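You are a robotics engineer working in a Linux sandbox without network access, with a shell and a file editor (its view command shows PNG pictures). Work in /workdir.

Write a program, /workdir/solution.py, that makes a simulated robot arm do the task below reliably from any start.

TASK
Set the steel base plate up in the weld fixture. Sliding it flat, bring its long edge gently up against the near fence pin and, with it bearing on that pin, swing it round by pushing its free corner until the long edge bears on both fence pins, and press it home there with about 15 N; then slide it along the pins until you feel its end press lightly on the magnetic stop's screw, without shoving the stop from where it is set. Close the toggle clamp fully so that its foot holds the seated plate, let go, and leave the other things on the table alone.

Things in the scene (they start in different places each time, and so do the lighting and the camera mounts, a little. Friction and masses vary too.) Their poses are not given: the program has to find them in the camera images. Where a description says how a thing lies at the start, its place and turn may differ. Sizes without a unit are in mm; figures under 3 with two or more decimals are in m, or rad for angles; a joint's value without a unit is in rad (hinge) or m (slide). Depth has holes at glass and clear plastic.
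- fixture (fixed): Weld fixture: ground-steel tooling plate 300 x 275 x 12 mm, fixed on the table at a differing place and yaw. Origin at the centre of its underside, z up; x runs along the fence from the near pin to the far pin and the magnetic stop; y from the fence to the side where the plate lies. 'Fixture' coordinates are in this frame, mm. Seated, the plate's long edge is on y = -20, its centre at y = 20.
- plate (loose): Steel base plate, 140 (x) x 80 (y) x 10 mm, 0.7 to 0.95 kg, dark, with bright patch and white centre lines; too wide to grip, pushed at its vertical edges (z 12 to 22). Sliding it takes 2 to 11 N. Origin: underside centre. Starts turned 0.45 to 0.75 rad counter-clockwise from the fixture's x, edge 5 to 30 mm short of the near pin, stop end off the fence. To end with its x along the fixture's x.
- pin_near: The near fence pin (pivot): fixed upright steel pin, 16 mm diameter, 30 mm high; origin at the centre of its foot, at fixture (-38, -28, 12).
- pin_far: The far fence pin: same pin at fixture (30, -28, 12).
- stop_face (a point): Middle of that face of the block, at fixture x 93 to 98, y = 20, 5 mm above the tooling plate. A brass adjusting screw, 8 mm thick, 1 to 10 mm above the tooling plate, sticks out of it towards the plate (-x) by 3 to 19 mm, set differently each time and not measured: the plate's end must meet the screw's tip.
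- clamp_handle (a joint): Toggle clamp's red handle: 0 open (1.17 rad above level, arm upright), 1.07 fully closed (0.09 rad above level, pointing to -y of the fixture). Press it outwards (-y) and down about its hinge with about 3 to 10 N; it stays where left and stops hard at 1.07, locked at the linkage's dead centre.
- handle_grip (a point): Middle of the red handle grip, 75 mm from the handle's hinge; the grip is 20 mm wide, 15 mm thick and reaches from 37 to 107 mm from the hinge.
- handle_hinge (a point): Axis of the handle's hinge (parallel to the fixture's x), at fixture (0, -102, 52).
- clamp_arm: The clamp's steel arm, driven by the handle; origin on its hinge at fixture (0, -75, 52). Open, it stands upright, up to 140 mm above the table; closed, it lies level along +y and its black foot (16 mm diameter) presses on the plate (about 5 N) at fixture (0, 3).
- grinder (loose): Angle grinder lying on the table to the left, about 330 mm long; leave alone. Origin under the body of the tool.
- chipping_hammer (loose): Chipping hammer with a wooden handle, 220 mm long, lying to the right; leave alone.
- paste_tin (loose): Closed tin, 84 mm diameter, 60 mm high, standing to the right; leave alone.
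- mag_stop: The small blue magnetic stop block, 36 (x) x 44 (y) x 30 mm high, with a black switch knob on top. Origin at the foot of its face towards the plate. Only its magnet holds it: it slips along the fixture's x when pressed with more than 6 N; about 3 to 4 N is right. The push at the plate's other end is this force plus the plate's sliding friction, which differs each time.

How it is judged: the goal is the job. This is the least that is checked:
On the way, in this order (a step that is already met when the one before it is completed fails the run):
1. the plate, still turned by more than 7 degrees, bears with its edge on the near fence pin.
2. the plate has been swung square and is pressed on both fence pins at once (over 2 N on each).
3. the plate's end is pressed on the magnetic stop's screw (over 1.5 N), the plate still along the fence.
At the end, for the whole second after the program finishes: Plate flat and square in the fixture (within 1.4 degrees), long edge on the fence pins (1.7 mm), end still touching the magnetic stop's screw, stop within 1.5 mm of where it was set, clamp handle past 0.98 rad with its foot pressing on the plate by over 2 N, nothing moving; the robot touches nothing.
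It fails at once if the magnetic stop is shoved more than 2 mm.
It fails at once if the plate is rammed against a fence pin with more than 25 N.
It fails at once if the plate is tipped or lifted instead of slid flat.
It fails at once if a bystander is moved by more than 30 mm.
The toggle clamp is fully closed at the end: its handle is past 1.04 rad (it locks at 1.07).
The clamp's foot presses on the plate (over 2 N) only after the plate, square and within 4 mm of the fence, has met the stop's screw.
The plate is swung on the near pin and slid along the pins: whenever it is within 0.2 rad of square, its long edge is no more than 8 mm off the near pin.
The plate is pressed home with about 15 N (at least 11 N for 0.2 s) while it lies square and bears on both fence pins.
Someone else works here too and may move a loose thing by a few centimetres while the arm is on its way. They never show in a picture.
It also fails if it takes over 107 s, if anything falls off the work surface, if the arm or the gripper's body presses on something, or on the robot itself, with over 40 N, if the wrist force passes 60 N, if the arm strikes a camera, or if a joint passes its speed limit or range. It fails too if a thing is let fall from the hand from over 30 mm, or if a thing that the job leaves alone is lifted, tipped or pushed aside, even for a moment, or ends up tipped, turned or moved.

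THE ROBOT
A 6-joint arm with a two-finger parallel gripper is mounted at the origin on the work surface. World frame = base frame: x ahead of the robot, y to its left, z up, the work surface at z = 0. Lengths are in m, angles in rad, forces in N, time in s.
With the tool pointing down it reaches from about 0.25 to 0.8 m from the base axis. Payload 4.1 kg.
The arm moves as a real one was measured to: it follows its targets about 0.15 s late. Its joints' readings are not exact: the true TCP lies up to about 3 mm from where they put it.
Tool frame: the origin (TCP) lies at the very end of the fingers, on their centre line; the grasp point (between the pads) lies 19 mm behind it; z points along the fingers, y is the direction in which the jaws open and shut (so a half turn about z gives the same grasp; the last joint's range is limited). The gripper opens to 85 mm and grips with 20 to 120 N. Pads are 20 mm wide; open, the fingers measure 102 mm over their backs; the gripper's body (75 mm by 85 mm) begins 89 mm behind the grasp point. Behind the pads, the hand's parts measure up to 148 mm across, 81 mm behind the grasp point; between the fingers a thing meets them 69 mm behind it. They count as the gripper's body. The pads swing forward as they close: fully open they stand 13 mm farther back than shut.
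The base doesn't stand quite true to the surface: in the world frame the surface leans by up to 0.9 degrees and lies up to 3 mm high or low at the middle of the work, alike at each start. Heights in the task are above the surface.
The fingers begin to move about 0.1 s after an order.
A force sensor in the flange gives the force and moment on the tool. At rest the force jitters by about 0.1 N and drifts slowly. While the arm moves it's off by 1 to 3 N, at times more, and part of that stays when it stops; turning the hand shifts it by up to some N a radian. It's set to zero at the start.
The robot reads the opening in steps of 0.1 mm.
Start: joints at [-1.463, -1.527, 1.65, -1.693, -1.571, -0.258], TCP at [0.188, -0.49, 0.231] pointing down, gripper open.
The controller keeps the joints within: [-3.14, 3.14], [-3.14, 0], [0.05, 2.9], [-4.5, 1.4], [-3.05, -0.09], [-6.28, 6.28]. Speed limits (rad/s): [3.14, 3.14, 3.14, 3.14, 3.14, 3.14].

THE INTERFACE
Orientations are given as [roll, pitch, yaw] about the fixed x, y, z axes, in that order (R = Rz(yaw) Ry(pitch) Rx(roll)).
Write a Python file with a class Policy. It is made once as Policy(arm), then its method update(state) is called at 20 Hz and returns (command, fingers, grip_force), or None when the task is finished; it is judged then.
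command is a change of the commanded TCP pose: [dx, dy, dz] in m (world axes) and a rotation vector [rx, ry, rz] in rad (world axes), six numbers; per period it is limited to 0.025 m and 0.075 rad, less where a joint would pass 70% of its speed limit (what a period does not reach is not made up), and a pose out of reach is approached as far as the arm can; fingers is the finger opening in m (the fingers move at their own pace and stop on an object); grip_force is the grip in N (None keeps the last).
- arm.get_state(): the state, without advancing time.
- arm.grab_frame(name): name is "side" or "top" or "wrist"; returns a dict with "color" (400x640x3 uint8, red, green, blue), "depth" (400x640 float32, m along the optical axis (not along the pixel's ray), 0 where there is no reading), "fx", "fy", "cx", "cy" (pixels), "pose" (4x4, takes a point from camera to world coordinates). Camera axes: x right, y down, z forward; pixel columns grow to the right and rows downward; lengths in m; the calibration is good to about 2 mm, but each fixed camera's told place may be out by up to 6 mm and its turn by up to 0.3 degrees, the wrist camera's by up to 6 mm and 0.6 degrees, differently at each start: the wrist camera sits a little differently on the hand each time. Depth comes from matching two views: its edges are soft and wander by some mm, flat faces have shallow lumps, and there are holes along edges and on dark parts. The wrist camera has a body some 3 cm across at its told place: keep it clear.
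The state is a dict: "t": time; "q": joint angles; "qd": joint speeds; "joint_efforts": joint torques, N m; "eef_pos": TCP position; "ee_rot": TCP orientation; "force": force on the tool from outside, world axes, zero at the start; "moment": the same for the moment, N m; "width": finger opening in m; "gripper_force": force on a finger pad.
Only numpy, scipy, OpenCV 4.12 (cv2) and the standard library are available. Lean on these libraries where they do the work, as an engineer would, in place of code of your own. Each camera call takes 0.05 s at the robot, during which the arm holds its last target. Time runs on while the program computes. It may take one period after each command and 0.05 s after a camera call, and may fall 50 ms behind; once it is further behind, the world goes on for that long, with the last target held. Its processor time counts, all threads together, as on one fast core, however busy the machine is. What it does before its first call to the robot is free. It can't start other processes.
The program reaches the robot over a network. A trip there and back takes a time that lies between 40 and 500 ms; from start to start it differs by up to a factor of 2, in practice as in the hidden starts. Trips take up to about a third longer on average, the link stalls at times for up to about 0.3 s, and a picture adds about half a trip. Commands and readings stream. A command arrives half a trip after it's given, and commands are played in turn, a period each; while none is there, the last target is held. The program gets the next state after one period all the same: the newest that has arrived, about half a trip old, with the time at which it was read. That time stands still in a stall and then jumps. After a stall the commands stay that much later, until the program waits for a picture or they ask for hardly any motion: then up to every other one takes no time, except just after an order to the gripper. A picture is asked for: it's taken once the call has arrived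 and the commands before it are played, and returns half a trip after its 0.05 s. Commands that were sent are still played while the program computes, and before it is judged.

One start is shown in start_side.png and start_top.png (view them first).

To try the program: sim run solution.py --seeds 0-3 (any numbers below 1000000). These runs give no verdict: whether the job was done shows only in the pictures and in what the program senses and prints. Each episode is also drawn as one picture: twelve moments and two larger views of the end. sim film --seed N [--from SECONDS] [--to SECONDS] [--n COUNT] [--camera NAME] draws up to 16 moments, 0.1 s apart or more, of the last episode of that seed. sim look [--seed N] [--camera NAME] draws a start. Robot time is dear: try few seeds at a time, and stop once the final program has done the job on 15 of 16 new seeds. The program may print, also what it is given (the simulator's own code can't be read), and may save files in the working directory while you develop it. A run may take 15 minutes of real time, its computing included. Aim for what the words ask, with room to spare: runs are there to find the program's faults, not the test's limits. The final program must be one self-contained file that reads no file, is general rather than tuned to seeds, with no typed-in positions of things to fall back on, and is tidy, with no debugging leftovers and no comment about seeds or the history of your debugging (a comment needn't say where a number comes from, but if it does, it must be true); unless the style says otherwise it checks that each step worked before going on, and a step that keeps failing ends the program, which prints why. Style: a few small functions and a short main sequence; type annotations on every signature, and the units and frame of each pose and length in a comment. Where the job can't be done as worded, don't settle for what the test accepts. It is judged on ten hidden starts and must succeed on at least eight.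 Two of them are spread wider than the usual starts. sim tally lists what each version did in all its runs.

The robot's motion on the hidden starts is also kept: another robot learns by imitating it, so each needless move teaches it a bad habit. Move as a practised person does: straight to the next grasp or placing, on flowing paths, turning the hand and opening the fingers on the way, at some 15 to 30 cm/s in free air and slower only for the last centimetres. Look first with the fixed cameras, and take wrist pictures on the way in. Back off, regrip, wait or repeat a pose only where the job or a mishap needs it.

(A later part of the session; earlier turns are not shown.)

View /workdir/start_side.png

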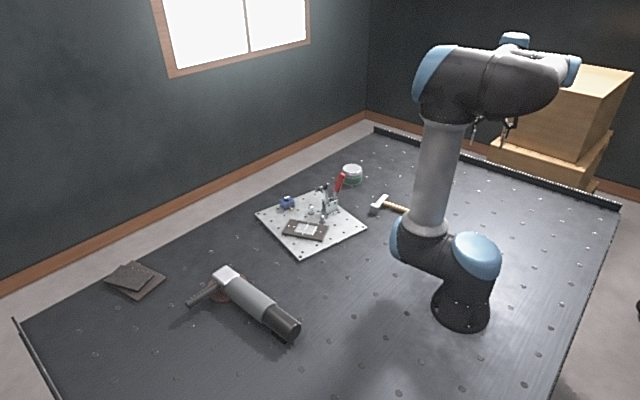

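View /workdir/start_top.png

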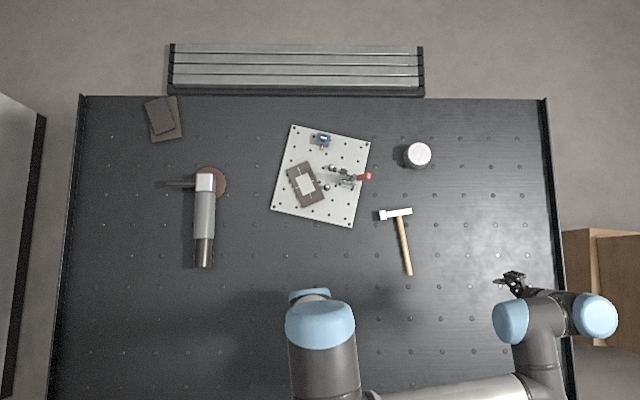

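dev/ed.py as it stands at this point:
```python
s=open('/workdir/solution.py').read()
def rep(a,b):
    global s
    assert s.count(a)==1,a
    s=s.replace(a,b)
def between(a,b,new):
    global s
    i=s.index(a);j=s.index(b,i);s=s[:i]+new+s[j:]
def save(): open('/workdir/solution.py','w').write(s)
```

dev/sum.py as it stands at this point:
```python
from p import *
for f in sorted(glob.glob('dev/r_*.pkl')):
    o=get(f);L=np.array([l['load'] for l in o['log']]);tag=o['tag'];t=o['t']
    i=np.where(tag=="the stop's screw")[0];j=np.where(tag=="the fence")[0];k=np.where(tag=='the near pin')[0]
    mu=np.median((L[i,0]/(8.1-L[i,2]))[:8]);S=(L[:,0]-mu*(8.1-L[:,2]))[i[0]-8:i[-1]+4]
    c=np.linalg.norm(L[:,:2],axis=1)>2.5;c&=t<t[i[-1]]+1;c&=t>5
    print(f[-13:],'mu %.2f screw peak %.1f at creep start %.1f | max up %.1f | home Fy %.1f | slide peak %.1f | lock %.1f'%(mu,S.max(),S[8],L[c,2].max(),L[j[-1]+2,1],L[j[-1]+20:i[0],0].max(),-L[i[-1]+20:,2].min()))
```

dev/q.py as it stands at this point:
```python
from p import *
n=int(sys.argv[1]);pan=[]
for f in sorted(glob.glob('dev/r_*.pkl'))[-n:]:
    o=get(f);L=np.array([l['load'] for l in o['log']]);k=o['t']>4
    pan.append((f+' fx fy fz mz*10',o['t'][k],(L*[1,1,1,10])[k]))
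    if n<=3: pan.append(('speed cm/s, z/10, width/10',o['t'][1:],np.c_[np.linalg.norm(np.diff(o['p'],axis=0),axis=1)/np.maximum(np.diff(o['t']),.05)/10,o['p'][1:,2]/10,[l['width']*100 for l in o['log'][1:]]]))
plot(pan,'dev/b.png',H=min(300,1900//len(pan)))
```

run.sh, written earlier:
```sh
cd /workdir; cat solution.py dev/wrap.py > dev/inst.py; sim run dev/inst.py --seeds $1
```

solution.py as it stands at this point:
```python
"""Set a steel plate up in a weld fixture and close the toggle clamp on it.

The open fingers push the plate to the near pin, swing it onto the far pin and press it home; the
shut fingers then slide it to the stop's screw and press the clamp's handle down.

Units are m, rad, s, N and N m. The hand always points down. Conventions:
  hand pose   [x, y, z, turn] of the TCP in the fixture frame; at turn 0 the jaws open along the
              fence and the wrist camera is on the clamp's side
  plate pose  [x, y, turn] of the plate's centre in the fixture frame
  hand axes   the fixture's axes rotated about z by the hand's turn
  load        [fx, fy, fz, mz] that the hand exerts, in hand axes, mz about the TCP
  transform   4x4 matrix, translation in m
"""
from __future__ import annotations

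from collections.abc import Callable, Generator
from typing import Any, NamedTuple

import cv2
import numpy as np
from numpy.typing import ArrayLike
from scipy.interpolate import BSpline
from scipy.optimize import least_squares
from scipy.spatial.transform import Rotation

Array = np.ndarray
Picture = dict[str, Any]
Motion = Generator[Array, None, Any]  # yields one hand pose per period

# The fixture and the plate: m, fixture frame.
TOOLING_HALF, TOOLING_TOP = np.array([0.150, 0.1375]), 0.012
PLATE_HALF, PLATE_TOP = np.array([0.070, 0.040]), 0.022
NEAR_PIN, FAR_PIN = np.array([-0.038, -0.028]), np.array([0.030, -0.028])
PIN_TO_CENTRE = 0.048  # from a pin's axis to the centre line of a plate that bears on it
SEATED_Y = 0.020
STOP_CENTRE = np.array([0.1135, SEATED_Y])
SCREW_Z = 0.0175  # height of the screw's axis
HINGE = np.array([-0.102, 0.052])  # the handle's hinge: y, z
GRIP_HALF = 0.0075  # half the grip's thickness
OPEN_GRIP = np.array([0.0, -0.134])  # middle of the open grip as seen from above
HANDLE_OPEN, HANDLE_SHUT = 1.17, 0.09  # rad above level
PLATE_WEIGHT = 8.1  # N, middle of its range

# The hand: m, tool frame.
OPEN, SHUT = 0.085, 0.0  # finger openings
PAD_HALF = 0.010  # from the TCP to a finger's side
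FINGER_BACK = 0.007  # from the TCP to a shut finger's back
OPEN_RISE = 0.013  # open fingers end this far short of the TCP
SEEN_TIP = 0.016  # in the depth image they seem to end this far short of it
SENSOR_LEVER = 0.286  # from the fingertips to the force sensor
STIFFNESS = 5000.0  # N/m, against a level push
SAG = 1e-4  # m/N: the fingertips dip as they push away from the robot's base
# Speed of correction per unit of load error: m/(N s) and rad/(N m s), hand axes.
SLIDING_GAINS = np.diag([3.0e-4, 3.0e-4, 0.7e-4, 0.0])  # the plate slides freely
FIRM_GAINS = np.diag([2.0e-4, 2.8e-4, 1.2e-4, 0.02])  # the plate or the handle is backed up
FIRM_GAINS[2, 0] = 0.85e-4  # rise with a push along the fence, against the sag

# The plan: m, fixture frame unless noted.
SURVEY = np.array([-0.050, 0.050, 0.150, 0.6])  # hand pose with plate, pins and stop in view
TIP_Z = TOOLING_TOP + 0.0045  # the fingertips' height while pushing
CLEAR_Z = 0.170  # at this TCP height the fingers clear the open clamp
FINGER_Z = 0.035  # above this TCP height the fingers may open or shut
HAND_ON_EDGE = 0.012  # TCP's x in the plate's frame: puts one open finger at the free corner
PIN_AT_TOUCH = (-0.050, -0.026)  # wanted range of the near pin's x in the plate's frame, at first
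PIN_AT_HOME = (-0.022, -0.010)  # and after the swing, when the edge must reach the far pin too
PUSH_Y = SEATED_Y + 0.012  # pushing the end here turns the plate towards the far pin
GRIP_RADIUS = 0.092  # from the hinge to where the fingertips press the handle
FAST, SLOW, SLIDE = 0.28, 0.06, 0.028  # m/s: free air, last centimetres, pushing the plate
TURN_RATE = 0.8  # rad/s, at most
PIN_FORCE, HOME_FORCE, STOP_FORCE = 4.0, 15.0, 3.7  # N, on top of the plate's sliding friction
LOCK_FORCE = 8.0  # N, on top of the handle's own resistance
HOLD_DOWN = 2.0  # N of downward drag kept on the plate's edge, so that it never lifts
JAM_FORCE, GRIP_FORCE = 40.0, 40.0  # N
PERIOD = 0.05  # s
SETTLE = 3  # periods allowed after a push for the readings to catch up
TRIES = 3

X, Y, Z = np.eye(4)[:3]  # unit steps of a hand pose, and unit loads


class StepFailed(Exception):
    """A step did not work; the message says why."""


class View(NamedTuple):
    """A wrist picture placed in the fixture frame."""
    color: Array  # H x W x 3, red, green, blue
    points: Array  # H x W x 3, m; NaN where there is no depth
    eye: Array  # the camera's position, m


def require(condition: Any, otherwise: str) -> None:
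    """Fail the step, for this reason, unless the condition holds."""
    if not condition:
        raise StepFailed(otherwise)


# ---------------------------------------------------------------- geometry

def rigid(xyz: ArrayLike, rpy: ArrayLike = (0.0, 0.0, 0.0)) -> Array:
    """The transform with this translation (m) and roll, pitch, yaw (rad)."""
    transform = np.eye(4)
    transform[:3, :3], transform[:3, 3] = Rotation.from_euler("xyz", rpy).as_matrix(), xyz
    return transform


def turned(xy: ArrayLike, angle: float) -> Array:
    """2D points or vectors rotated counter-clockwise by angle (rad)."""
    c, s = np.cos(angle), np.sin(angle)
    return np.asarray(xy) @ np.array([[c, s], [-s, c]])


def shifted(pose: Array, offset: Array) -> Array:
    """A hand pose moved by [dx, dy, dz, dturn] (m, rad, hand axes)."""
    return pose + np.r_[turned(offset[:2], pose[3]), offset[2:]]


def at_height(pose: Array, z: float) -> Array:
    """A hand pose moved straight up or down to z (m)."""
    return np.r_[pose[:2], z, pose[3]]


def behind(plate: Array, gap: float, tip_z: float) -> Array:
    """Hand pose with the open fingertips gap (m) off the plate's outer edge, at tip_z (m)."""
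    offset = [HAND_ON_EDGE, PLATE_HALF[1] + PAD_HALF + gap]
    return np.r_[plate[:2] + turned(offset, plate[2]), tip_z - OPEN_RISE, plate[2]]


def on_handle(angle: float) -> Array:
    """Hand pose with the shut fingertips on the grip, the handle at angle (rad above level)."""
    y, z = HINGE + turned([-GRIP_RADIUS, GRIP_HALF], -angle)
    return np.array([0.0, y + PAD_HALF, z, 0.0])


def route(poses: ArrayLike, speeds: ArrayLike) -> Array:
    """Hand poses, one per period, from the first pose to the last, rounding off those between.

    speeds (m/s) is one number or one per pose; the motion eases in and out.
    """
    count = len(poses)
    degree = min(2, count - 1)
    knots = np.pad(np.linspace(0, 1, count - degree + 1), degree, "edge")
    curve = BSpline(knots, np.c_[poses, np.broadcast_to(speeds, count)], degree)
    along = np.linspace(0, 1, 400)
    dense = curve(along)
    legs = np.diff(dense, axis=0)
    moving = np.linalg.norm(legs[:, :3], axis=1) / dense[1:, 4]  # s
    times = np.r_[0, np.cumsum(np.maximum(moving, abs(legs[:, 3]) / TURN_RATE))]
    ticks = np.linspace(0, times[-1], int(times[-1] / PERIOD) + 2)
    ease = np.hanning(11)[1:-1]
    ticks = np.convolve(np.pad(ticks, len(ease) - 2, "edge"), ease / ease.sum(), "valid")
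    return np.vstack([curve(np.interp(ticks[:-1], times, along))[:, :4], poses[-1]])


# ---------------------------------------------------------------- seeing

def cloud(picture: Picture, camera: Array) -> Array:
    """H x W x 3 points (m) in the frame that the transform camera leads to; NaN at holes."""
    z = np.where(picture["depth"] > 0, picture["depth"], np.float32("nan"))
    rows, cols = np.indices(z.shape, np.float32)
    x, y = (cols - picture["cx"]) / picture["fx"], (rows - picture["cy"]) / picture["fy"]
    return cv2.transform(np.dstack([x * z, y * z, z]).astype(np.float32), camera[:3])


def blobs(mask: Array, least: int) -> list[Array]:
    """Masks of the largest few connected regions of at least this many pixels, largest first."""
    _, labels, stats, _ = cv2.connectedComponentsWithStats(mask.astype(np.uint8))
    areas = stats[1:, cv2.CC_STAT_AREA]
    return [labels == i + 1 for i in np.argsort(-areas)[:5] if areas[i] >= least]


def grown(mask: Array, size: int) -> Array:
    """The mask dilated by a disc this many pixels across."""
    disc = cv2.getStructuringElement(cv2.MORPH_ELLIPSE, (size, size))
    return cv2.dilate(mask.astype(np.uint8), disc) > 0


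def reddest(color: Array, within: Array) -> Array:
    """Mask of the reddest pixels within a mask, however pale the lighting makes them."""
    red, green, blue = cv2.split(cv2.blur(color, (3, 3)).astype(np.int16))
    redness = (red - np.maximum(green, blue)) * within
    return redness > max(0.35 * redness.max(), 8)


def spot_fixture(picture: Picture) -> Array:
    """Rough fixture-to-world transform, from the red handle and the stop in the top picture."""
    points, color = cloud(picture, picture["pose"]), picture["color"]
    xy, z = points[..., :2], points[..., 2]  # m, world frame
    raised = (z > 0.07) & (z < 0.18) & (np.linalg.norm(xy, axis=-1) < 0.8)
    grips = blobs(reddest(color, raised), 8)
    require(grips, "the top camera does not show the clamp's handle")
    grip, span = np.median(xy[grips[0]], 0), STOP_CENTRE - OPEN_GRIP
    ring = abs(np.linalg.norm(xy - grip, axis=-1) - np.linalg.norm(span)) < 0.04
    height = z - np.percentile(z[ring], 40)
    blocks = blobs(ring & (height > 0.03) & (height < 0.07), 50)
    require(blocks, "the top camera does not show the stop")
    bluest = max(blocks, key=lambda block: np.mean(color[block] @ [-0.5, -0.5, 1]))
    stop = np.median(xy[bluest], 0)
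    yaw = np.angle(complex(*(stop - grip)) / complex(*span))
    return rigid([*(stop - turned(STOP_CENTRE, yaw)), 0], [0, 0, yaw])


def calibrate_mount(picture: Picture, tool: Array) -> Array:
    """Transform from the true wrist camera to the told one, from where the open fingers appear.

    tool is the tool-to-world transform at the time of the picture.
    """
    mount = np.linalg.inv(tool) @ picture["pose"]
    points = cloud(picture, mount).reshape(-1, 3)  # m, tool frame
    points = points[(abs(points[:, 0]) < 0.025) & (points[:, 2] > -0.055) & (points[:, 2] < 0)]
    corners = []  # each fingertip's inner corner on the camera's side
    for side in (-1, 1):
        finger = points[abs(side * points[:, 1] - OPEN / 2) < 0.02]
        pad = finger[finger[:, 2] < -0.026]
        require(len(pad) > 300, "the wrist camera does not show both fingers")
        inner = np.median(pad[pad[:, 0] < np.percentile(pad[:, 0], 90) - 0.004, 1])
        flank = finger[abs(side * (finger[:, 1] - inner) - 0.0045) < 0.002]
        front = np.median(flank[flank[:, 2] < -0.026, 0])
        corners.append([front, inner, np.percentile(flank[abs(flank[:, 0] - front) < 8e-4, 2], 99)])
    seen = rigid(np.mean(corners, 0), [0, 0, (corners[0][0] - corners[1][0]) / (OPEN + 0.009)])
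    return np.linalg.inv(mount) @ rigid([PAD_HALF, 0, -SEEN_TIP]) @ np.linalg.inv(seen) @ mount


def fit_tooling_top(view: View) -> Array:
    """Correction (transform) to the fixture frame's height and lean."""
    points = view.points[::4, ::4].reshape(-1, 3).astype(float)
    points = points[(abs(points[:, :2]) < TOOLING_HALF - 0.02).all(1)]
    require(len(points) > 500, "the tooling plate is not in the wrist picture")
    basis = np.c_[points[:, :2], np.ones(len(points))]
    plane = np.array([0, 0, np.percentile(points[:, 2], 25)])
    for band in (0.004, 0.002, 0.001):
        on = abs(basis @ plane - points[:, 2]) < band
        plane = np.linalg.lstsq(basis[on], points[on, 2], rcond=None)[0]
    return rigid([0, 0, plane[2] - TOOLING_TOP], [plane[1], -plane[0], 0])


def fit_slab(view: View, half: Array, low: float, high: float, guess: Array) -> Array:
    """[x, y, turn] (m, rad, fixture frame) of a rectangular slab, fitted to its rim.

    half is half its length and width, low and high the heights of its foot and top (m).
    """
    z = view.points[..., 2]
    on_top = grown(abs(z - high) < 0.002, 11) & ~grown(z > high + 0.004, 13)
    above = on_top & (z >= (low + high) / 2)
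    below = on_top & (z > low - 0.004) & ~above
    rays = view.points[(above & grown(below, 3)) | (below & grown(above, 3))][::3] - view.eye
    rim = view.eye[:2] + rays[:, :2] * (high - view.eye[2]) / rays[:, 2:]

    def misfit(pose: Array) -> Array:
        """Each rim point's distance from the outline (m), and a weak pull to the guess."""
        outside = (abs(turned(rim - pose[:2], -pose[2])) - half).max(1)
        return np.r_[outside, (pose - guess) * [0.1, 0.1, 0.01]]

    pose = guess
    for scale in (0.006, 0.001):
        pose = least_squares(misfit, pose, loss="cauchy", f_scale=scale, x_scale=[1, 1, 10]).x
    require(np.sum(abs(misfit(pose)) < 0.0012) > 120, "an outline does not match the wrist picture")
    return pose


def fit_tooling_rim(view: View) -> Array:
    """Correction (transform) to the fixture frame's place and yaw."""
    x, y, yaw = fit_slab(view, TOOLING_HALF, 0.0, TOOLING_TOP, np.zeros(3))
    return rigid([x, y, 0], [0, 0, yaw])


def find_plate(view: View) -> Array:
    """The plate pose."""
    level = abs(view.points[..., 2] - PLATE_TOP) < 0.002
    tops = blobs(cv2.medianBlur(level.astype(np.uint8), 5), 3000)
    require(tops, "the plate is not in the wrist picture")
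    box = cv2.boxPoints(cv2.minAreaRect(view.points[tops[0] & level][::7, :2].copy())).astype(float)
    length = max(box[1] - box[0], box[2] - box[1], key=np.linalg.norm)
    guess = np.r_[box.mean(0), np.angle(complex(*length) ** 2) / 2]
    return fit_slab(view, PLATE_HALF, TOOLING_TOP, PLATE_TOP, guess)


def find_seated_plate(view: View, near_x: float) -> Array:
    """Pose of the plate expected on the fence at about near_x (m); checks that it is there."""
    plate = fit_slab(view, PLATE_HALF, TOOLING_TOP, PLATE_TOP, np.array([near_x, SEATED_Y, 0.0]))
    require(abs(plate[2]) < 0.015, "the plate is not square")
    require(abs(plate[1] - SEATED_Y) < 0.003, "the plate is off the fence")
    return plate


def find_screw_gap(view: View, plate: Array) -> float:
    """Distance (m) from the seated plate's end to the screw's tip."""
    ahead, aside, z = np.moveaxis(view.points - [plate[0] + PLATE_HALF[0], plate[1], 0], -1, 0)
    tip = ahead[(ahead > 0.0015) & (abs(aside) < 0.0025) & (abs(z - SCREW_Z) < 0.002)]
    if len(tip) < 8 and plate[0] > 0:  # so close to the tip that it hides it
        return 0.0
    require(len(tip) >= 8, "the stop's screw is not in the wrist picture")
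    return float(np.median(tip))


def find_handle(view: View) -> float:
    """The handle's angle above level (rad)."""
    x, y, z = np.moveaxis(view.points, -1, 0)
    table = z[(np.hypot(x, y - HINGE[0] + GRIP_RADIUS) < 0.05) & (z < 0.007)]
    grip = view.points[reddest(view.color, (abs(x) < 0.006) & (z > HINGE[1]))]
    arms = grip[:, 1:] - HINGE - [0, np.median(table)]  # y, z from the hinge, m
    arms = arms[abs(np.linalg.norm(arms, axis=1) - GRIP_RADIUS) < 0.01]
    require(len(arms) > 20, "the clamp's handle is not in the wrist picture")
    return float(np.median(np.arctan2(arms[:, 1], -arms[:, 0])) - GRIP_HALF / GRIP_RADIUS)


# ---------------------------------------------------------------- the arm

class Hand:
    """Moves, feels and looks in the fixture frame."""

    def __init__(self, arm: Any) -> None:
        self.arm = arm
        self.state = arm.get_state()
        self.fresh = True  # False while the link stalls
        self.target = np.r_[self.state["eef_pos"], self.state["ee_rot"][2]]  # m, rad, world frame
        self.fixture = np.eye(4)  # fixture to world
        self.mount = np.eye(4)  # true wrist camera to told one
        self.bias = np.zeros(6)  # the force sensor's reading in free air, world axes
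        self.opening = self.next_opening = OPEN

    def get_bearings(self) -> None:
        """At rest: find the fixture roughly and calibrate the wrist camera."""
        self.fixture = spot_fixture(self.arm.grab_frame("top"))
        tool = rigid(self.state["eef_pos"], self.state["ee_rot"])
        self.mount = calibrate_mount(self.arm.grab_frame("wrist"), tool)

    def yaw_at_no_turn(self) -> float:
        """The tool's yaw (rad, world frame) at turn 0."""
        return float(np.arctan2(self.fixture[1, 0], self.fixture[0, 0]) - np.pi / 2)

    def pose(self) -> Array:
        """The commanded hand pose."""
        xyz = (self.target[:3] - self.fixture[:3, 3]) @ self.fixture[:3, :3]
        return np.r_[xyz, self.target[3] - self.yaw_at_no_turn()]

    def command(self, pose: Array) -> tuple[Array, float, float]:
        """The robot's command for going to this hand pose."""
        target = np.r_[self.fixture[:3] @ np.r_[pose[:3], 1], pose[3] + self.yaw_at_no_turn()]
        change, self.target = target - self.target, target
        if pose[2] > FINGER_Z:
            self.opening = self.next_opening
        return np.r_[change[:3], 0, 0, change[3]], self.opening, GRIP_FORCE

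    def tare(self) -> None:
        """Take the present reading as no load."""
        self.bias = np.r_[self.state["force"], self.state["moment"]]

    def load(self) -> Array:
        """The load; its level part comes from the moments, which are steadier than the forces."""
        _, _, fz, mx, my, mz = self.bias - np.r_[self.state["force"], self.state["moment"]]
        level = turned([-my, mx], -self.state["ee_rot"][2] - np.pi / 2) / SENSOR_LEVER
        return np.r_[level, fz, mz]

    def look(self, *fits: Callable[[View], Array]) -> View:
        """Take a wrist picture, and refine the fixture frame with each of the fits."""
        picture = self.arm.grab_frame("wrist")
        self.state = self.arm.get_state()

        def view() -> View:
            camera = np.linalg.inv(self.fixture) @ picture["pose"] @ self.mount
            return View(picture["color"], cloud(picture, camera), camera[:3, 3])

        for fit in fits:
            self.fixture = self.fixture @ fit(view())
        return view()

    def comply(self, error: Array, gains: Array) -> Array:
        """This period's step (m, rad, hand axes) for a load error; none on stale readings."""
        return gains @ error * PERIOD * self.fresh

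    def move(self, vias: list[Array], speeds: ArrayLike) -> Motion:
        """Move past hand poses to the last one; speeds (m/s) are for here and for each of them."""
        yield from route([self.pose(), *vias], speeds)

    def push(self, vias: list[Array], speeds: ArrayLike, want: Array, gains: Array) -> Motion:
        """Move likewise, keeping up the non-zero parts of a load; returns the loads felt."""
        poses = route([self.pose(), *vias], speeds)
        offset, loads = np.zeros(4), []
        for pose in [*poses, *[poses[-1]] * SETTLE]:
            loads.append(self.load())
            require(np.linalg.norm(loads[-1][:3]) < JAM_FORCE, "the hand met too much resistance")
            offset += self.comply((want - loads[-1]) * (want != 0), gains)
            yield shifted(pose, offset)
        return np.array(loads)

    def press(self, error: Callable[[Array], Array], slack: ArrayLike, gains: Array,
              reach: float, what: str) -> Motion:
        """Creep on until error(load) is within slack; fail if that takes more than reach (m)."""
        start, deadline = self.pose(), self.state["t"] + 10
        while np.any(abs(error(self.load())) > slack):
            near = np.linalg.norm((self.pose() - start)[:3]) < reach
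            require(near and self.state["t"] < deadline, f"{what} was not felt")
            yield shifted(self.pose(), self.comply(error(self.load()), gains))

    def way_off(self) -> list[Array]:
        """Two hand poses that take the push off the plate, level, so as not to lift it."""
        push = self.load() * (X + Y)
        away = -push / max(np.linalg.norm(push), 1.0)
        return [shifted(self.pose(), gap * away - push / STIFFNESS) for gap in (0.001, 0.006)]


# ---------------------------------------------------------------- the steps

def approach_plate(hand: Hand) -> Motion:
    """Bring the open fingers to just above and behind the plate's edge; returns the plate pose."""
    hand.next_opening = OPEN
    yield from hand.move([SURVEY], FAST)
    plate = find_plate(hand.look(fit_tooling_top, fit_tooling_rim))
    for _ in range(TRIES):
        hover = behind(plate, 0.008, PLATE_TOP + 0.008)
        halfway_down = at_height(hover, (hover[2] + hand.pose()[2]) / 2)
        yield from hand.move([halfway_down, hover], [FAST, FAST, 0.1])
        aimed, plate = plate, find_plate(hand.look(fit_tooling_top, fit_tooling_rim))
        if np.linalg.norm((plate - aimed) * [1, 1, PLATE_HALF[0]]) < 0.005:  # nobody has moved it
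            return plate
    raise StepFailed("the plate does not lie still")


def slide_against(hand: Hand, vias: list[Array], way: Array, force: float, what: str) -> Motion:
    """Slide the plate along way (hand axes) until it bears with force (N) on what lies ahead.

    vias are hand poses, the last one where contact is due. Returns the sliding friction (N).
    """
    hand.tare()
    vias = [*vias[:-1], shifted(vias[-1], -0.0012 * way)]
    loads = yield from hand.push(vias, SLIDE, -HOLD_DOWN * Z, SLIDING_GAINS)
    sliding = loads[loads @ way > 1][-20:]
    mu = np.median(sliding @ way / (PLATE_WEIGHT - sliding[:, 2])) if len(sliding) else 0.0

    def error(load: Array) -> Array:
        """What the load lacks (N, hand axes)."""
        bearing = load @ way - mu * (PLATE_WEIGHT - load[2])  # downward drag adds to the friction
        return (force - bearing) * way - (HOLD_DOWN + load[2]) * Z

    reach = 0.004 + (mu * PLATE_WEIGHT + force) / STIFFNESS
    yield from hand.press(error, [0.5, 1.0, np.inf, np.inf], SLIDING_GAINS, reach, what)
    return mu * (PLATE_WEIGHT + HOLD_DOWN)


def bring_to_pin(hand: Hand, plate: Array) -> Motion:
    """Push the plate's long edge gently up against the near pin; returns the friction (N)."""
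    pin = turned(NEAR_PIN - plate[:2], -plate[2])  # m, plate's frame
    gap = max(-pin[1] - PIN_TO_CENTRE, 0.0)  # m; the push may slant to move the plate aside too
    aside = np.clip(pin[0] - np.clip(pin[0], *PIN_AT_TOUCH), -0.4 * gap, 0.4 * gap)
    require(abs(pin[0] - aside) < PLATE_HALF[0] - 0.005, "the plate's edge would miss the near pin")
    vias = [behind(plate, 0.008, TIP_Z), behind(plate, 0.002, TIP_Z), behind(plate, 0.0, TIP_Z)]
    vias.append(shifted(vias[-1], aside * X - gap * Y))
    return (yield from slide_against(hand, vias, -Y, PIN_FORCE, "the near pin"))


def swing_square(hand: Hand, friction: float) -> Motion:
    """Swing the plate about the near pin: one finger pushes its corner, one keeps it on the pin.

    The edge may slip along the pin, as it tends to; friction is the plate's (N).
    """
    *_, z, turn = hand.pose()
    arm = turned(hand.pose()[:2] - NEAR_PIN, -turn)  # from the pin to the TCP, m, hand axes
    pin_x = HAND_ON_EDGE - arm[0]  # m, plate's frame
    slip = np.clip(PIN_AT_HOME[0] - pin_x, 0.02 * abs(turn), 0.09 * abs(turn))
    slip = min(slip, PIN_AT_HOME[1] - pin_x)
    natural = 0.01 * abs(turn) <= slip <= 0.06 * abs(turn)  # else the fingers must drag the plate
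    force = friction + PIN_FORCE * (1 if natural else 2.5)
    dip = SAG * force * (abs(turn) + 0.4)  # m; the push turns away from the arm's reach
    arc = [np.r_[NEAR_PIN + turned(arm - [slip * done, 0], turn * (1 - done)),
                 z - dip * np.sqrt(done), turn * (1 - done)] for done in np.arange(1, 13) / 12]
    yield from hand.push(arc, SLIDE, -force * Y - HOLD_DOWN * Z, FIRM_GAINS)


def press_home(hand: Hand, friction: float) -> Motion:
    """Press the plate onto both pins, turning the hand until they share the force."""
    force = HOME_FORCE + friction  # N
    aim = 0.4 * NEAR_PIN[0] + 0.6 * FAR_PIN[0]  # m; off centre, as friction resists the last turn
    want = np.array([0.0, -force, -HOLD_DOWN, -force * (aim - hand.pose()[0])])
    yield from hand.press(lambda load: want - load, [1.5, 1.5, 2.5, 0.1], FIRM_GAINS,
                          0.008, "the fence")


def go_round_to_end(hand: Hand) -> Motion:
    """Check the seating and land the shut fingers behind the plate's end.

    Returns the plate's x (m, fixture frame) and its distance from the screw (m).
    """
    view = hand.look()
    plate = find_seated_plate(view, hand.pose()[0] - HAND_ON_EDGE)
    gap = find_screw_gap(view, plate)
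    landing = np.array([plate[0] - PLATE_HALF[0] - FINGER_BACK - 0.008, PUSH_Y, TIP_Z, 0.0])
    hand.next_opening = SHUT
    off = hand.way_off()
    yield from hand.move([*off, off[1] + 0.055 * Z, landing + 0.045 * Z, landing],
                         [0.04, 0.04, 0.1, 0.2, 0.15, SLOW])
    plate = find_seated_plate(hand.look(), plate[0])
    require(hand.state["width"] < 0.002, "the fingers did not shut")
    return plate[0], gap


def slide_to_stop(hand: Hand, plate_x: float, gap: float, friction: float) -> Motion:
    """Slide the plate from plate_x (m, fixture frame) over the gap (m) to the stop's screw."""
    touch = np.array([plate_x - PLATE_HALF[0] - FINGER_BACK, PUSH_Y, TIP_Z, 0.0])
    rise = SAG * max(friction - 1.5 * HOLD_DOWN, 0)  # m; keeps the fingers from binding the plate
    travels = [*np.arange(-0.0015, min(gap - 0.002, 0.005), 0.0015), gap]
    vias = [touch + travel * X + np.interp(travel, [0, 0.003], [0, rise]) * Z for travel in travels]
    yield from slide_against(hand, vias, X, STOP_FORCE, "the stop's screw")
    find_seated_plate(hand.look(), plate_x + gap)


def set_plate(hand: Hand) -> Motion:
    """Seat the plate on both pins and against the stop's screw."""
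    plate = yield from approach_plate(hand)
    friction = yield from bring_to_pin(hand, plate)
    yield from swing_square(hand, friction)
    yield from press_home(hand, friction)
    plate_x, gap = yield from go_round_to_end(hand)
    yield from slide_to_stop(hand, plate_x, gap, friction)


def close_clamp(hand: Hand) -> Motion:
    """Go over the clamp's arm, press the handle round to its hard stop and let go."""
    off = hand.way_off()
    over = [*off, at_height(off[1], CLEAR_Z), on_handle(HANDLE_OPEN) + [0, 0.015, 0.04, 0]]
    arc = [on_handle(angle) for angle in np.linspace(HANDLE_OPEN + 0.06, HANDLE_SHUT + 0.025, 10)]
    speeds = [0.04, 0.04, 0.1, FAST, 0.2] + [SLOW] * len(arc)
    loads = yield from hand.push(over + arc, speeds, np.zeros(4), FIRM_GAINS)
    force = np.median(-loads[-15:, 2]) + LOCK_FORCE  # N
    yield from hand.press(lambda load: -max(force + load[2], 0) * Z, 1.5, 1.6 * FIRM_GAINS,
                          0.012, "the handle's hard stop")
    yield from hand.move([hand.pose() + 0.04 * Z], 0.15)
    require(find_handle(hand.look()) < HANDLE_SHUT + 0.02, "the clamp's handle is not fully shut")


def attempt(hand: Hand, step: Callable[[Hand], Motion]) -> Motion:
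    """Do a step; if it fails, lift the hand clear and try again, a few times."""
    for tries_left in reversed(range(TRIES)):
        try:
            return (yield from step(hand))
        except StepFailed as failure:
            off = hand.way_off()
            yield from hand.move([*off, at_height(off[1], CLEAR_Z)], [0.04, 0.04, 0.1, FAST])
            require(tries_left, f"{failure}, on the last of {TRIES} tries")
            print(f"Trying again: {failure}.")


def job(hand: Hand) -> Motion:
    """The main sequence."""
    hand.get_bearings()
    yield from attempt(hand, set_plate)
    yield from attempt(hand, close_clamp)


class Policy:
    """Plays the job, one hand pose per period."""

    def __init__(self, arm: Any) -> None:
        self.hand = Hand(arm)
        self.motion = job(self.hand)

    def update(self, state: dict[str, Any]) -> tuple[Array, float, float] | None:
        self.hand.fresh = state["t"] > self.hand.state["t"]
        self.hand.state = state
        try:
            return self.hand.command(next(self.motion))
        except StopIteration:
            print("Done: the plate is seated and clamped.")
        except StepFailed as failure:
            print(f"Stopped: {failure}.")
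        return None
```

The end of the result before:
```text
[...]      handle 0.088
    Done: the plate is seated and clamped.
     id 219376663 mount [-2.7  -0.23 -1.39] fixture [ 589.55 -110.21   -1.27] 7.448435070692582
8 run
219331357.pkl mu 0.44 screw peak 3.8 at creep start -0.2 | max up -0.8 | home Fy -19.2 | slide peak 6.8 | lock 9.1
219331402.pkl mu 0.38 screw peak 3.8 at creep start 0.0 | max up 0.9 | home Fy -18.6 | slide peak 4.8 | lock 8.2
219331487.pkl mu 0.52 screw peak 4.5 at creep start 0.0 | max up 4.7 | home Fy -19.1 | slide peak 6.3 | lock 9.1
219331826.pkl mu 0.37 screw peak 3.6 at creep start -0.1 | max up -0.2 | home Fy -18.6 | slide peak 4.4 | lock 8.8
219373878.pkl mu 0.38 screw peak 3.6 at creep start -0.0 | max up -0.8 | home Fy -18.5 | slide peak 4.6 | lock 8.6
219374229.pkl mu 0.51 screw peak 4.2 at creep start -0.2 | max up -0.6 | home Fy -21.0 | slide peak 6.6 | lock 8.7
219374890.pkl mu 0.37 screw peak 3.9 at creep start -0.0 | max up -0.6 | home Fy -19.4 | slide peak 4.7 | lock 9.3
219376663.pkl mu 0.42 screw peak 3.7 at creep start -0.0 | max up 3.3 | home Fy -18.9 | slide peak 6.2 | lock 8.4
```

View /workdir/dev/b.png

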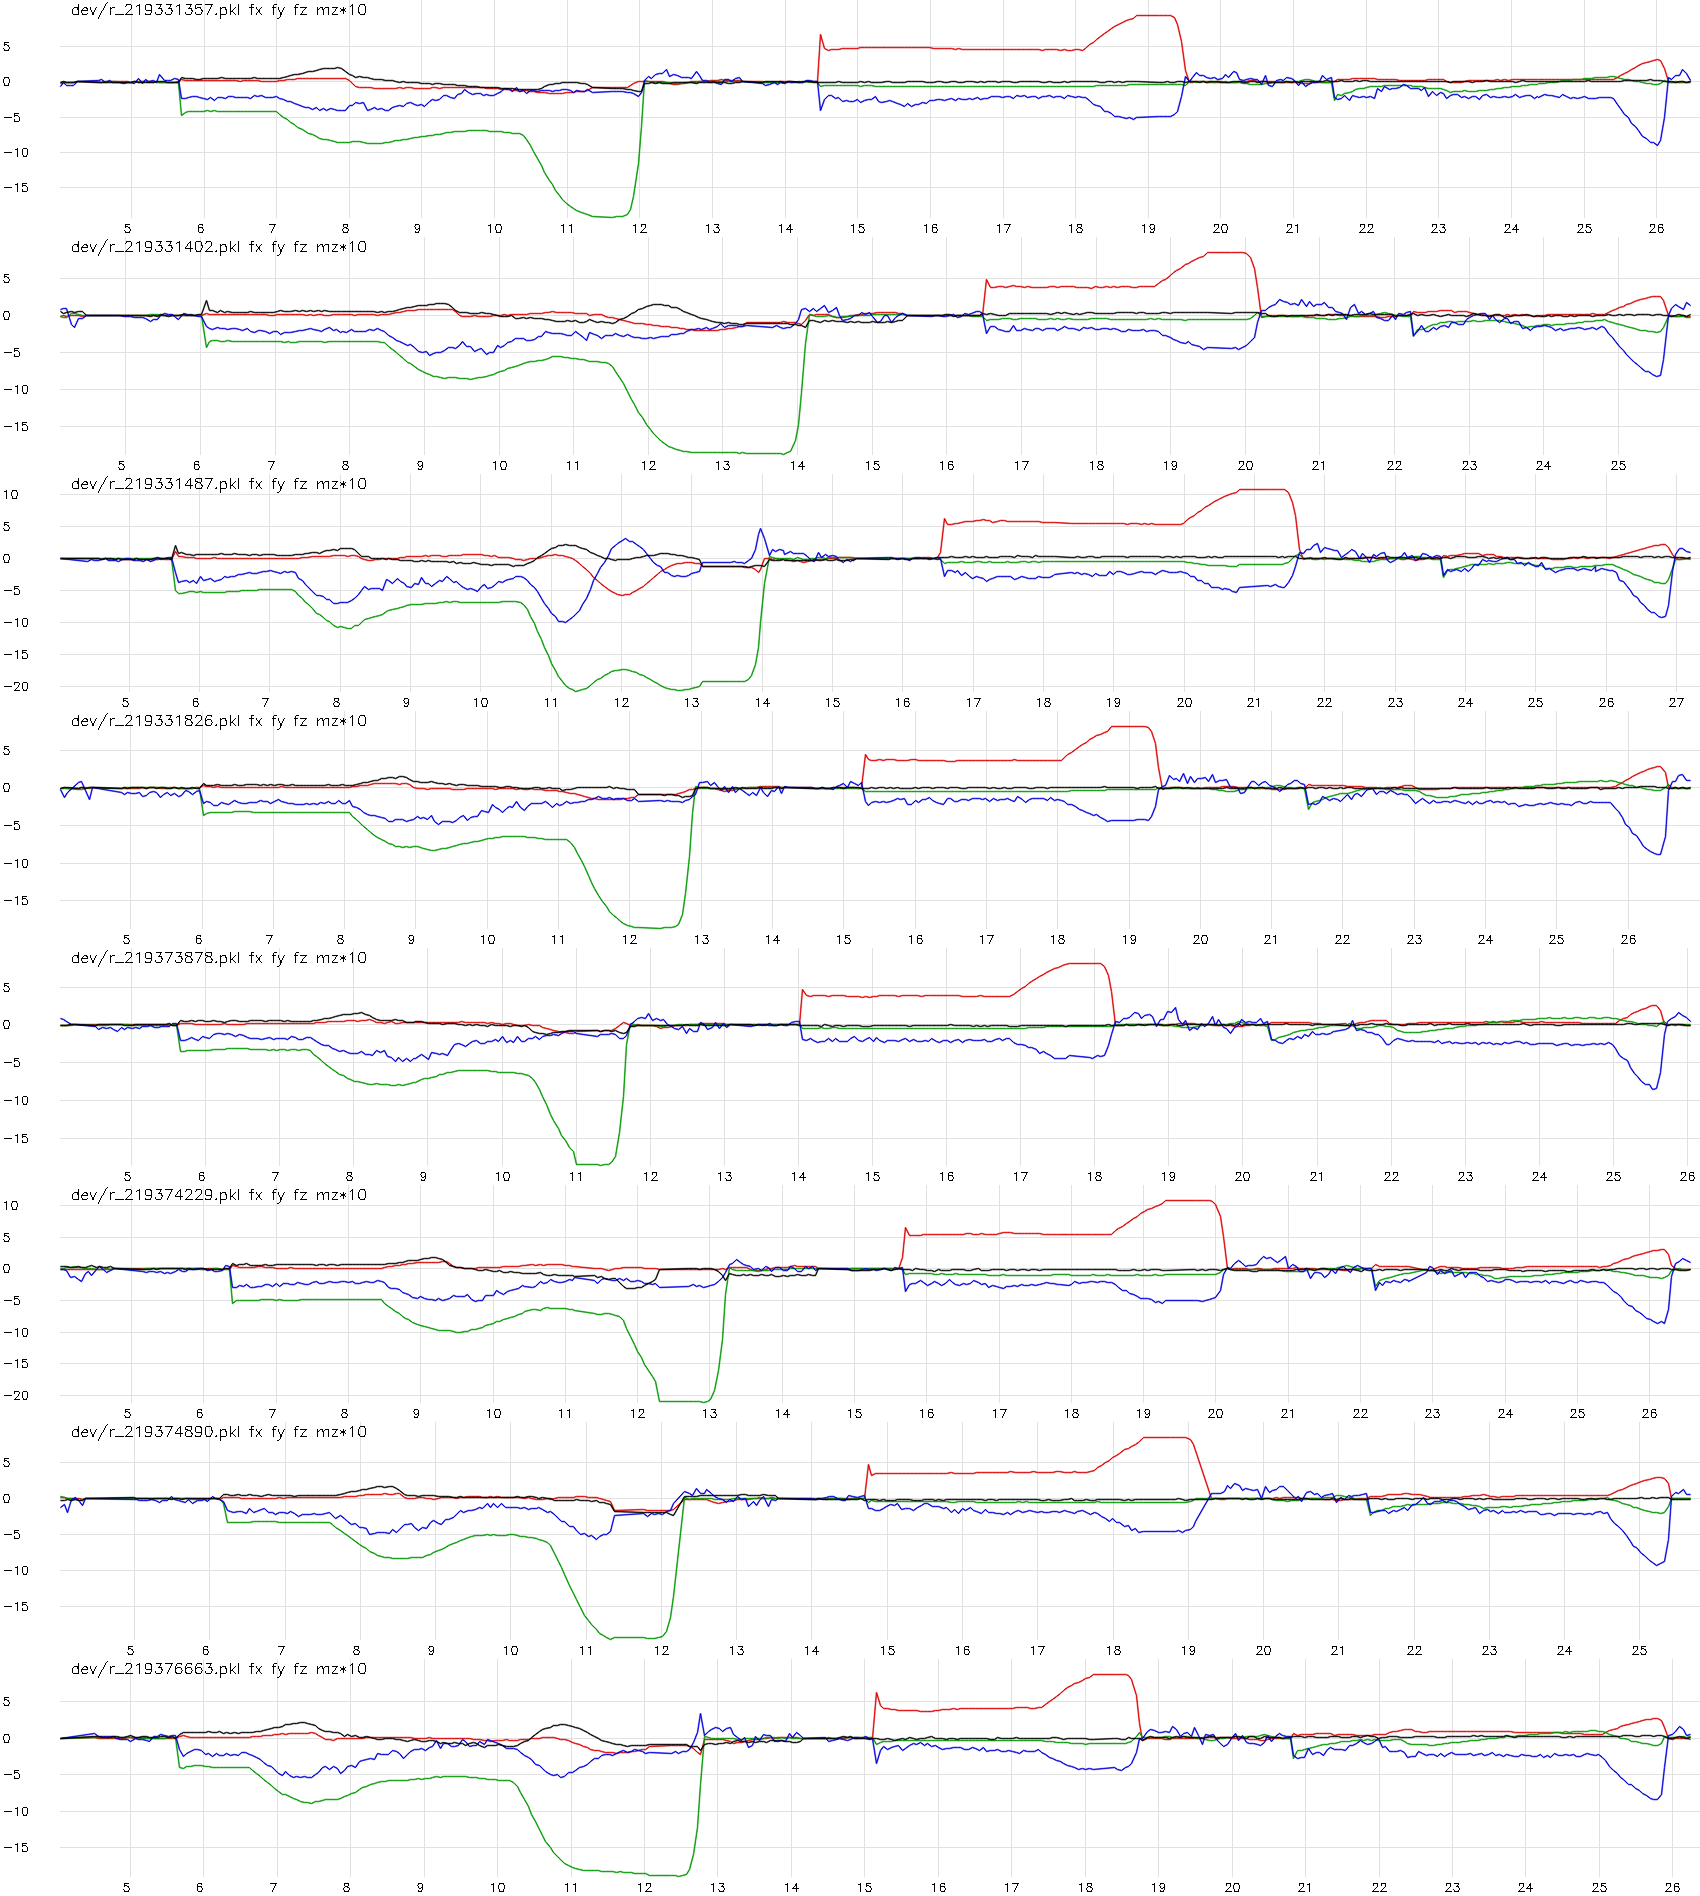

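```bash
cd /workdir; python3 - <<'E'
import sys;sys.path.insert(0,'dev')
from ed import *
rep("FIRM_GAINS[2, 0] = 0.85e-4  # rise with a push along the fence, against the sag\n","FIRM_GAINS[0, 3] = -0.06 * FIRM_GAINS[3, 3]  # turn about a point 0.06 m ahead, towards the pins\n")
rep("# Speed of correction","RISE = 0.43  # rise per unit of outward travel that cancels this dip\n# Speed of correction")
rep("    def comply(",'''    def firm_gains(self) -> Array:
        """FIRM_GAINS, plus the rise that keeps an outward push from dragging downwards."""
        outward = turned(self.target[:2], -self.target[3] - np.pi / 2)  # m, hand axes
        return FIRM_GAINS + np.outer(Z, RISE * outward / np.linalg.norm(outward) @ FIRM_GAINS[:2])

    def comply(''')
between("    def way_off","\n\n# -----",'''    def way_off(self) -> list[Array]:
        """Two hand poses that take the push off the plate without lifting its edge."""
        push = self.load() * (X + Y)
        away = -push / max(np.linalg.norm(push), 1.0)
        dip = np.clip(self.target[2] - self.state["eef_pos"][2], 0, 0.002)  # m
        slack = shifted(self.pose(), -push / STIFFNESS - dip * Z)
        return [shifted(slack, gap * away) for gap in (0.001, 0.006)]
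''')
rep("-force * Y - HOLD_DOWN * Z, FIRM_GAINS)","-force * Y - HOLD_DOWN * Z, hand.firm_gains())")
rep("[1.5, 1.5, 2.5, 0.1], FIRM_GAINS,","[1.5, 1.5, 2.5, 0.1], hand.firm_gains(),")
rep("4.0, 15.0, 3.7","4.0, 15.0, 3.6")
save()
E
mv dev/r_*.pkl dev/old; (sh dev/run.sh 103; sh dev/run.sh 107; sh dev/run.sh 9) | grep  "seed\|fence\|Done\|Stop\|Try" | cut -c1-170; python3 dev/sum.py; python3 dev/q.py 3
```

View /workdir/dev/b.png

```text
seed 103: ran (28.64 s)
     the fence: t 10.3 +2.4s e0 [  0.   -19.64  -2.    -0.13] load [  0.25 -19.97  -1.78  -0.04] crept [ 1.25 -2.42  0.7  -0.59] at [-2.75 66.32  4.21 -0.59]
    Done: the plate is seated and clamped.
seed 103 drawn, picture: /workdir/pics/film_61_103.png
seed 107: ran (27.56 s)
     the fence: t 10.0 +1.6s e0 [  0.   -18.93  -2.    -0.13] load [ -0.48 -18.57  -1.47  -0.04] crept [ 0.52 -2.35  0.34 -0.34] at [-3.48 66.56  3.27 -0.34]
    Done: the plate is seated and clamped.
seed 107 drawn, picture: /workdir/pics/film_62_107.png
seed 9: ran (31.59 s)
     the fence: t 11.1 +1.3s e0 [  0.   -21.91  -2.    -0.15] load [ -1.4  -22.78  -2.55  -0.08] crept [ 0.49 -1.77  0.48 -0.04] at [-3.51 67.35  3.43 -0.04]
    Done: the plate is seated and clamped.
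seed 9 drawn, picture: /workdir/pics/film_63_9.png
219487615.pkl mu 0.49 screw peak 4.3 at creep start -0.0 | max up 2.7 | home Fy -20.3 | slide peak 6.5 | lock 8.9
219554731.pkl mu 0.43 screw peak 3.7 at creep start -0.3 | max up 2.0 | home Fy -18.7 | slide peak 6.0 | lock 8.6
219619940.pkl mu 0.84 screw peak 3.8 at creep start -0.1 | max up 2.6 | home Fy -21.9 | slide peak 15.9 | lock 9.8
```

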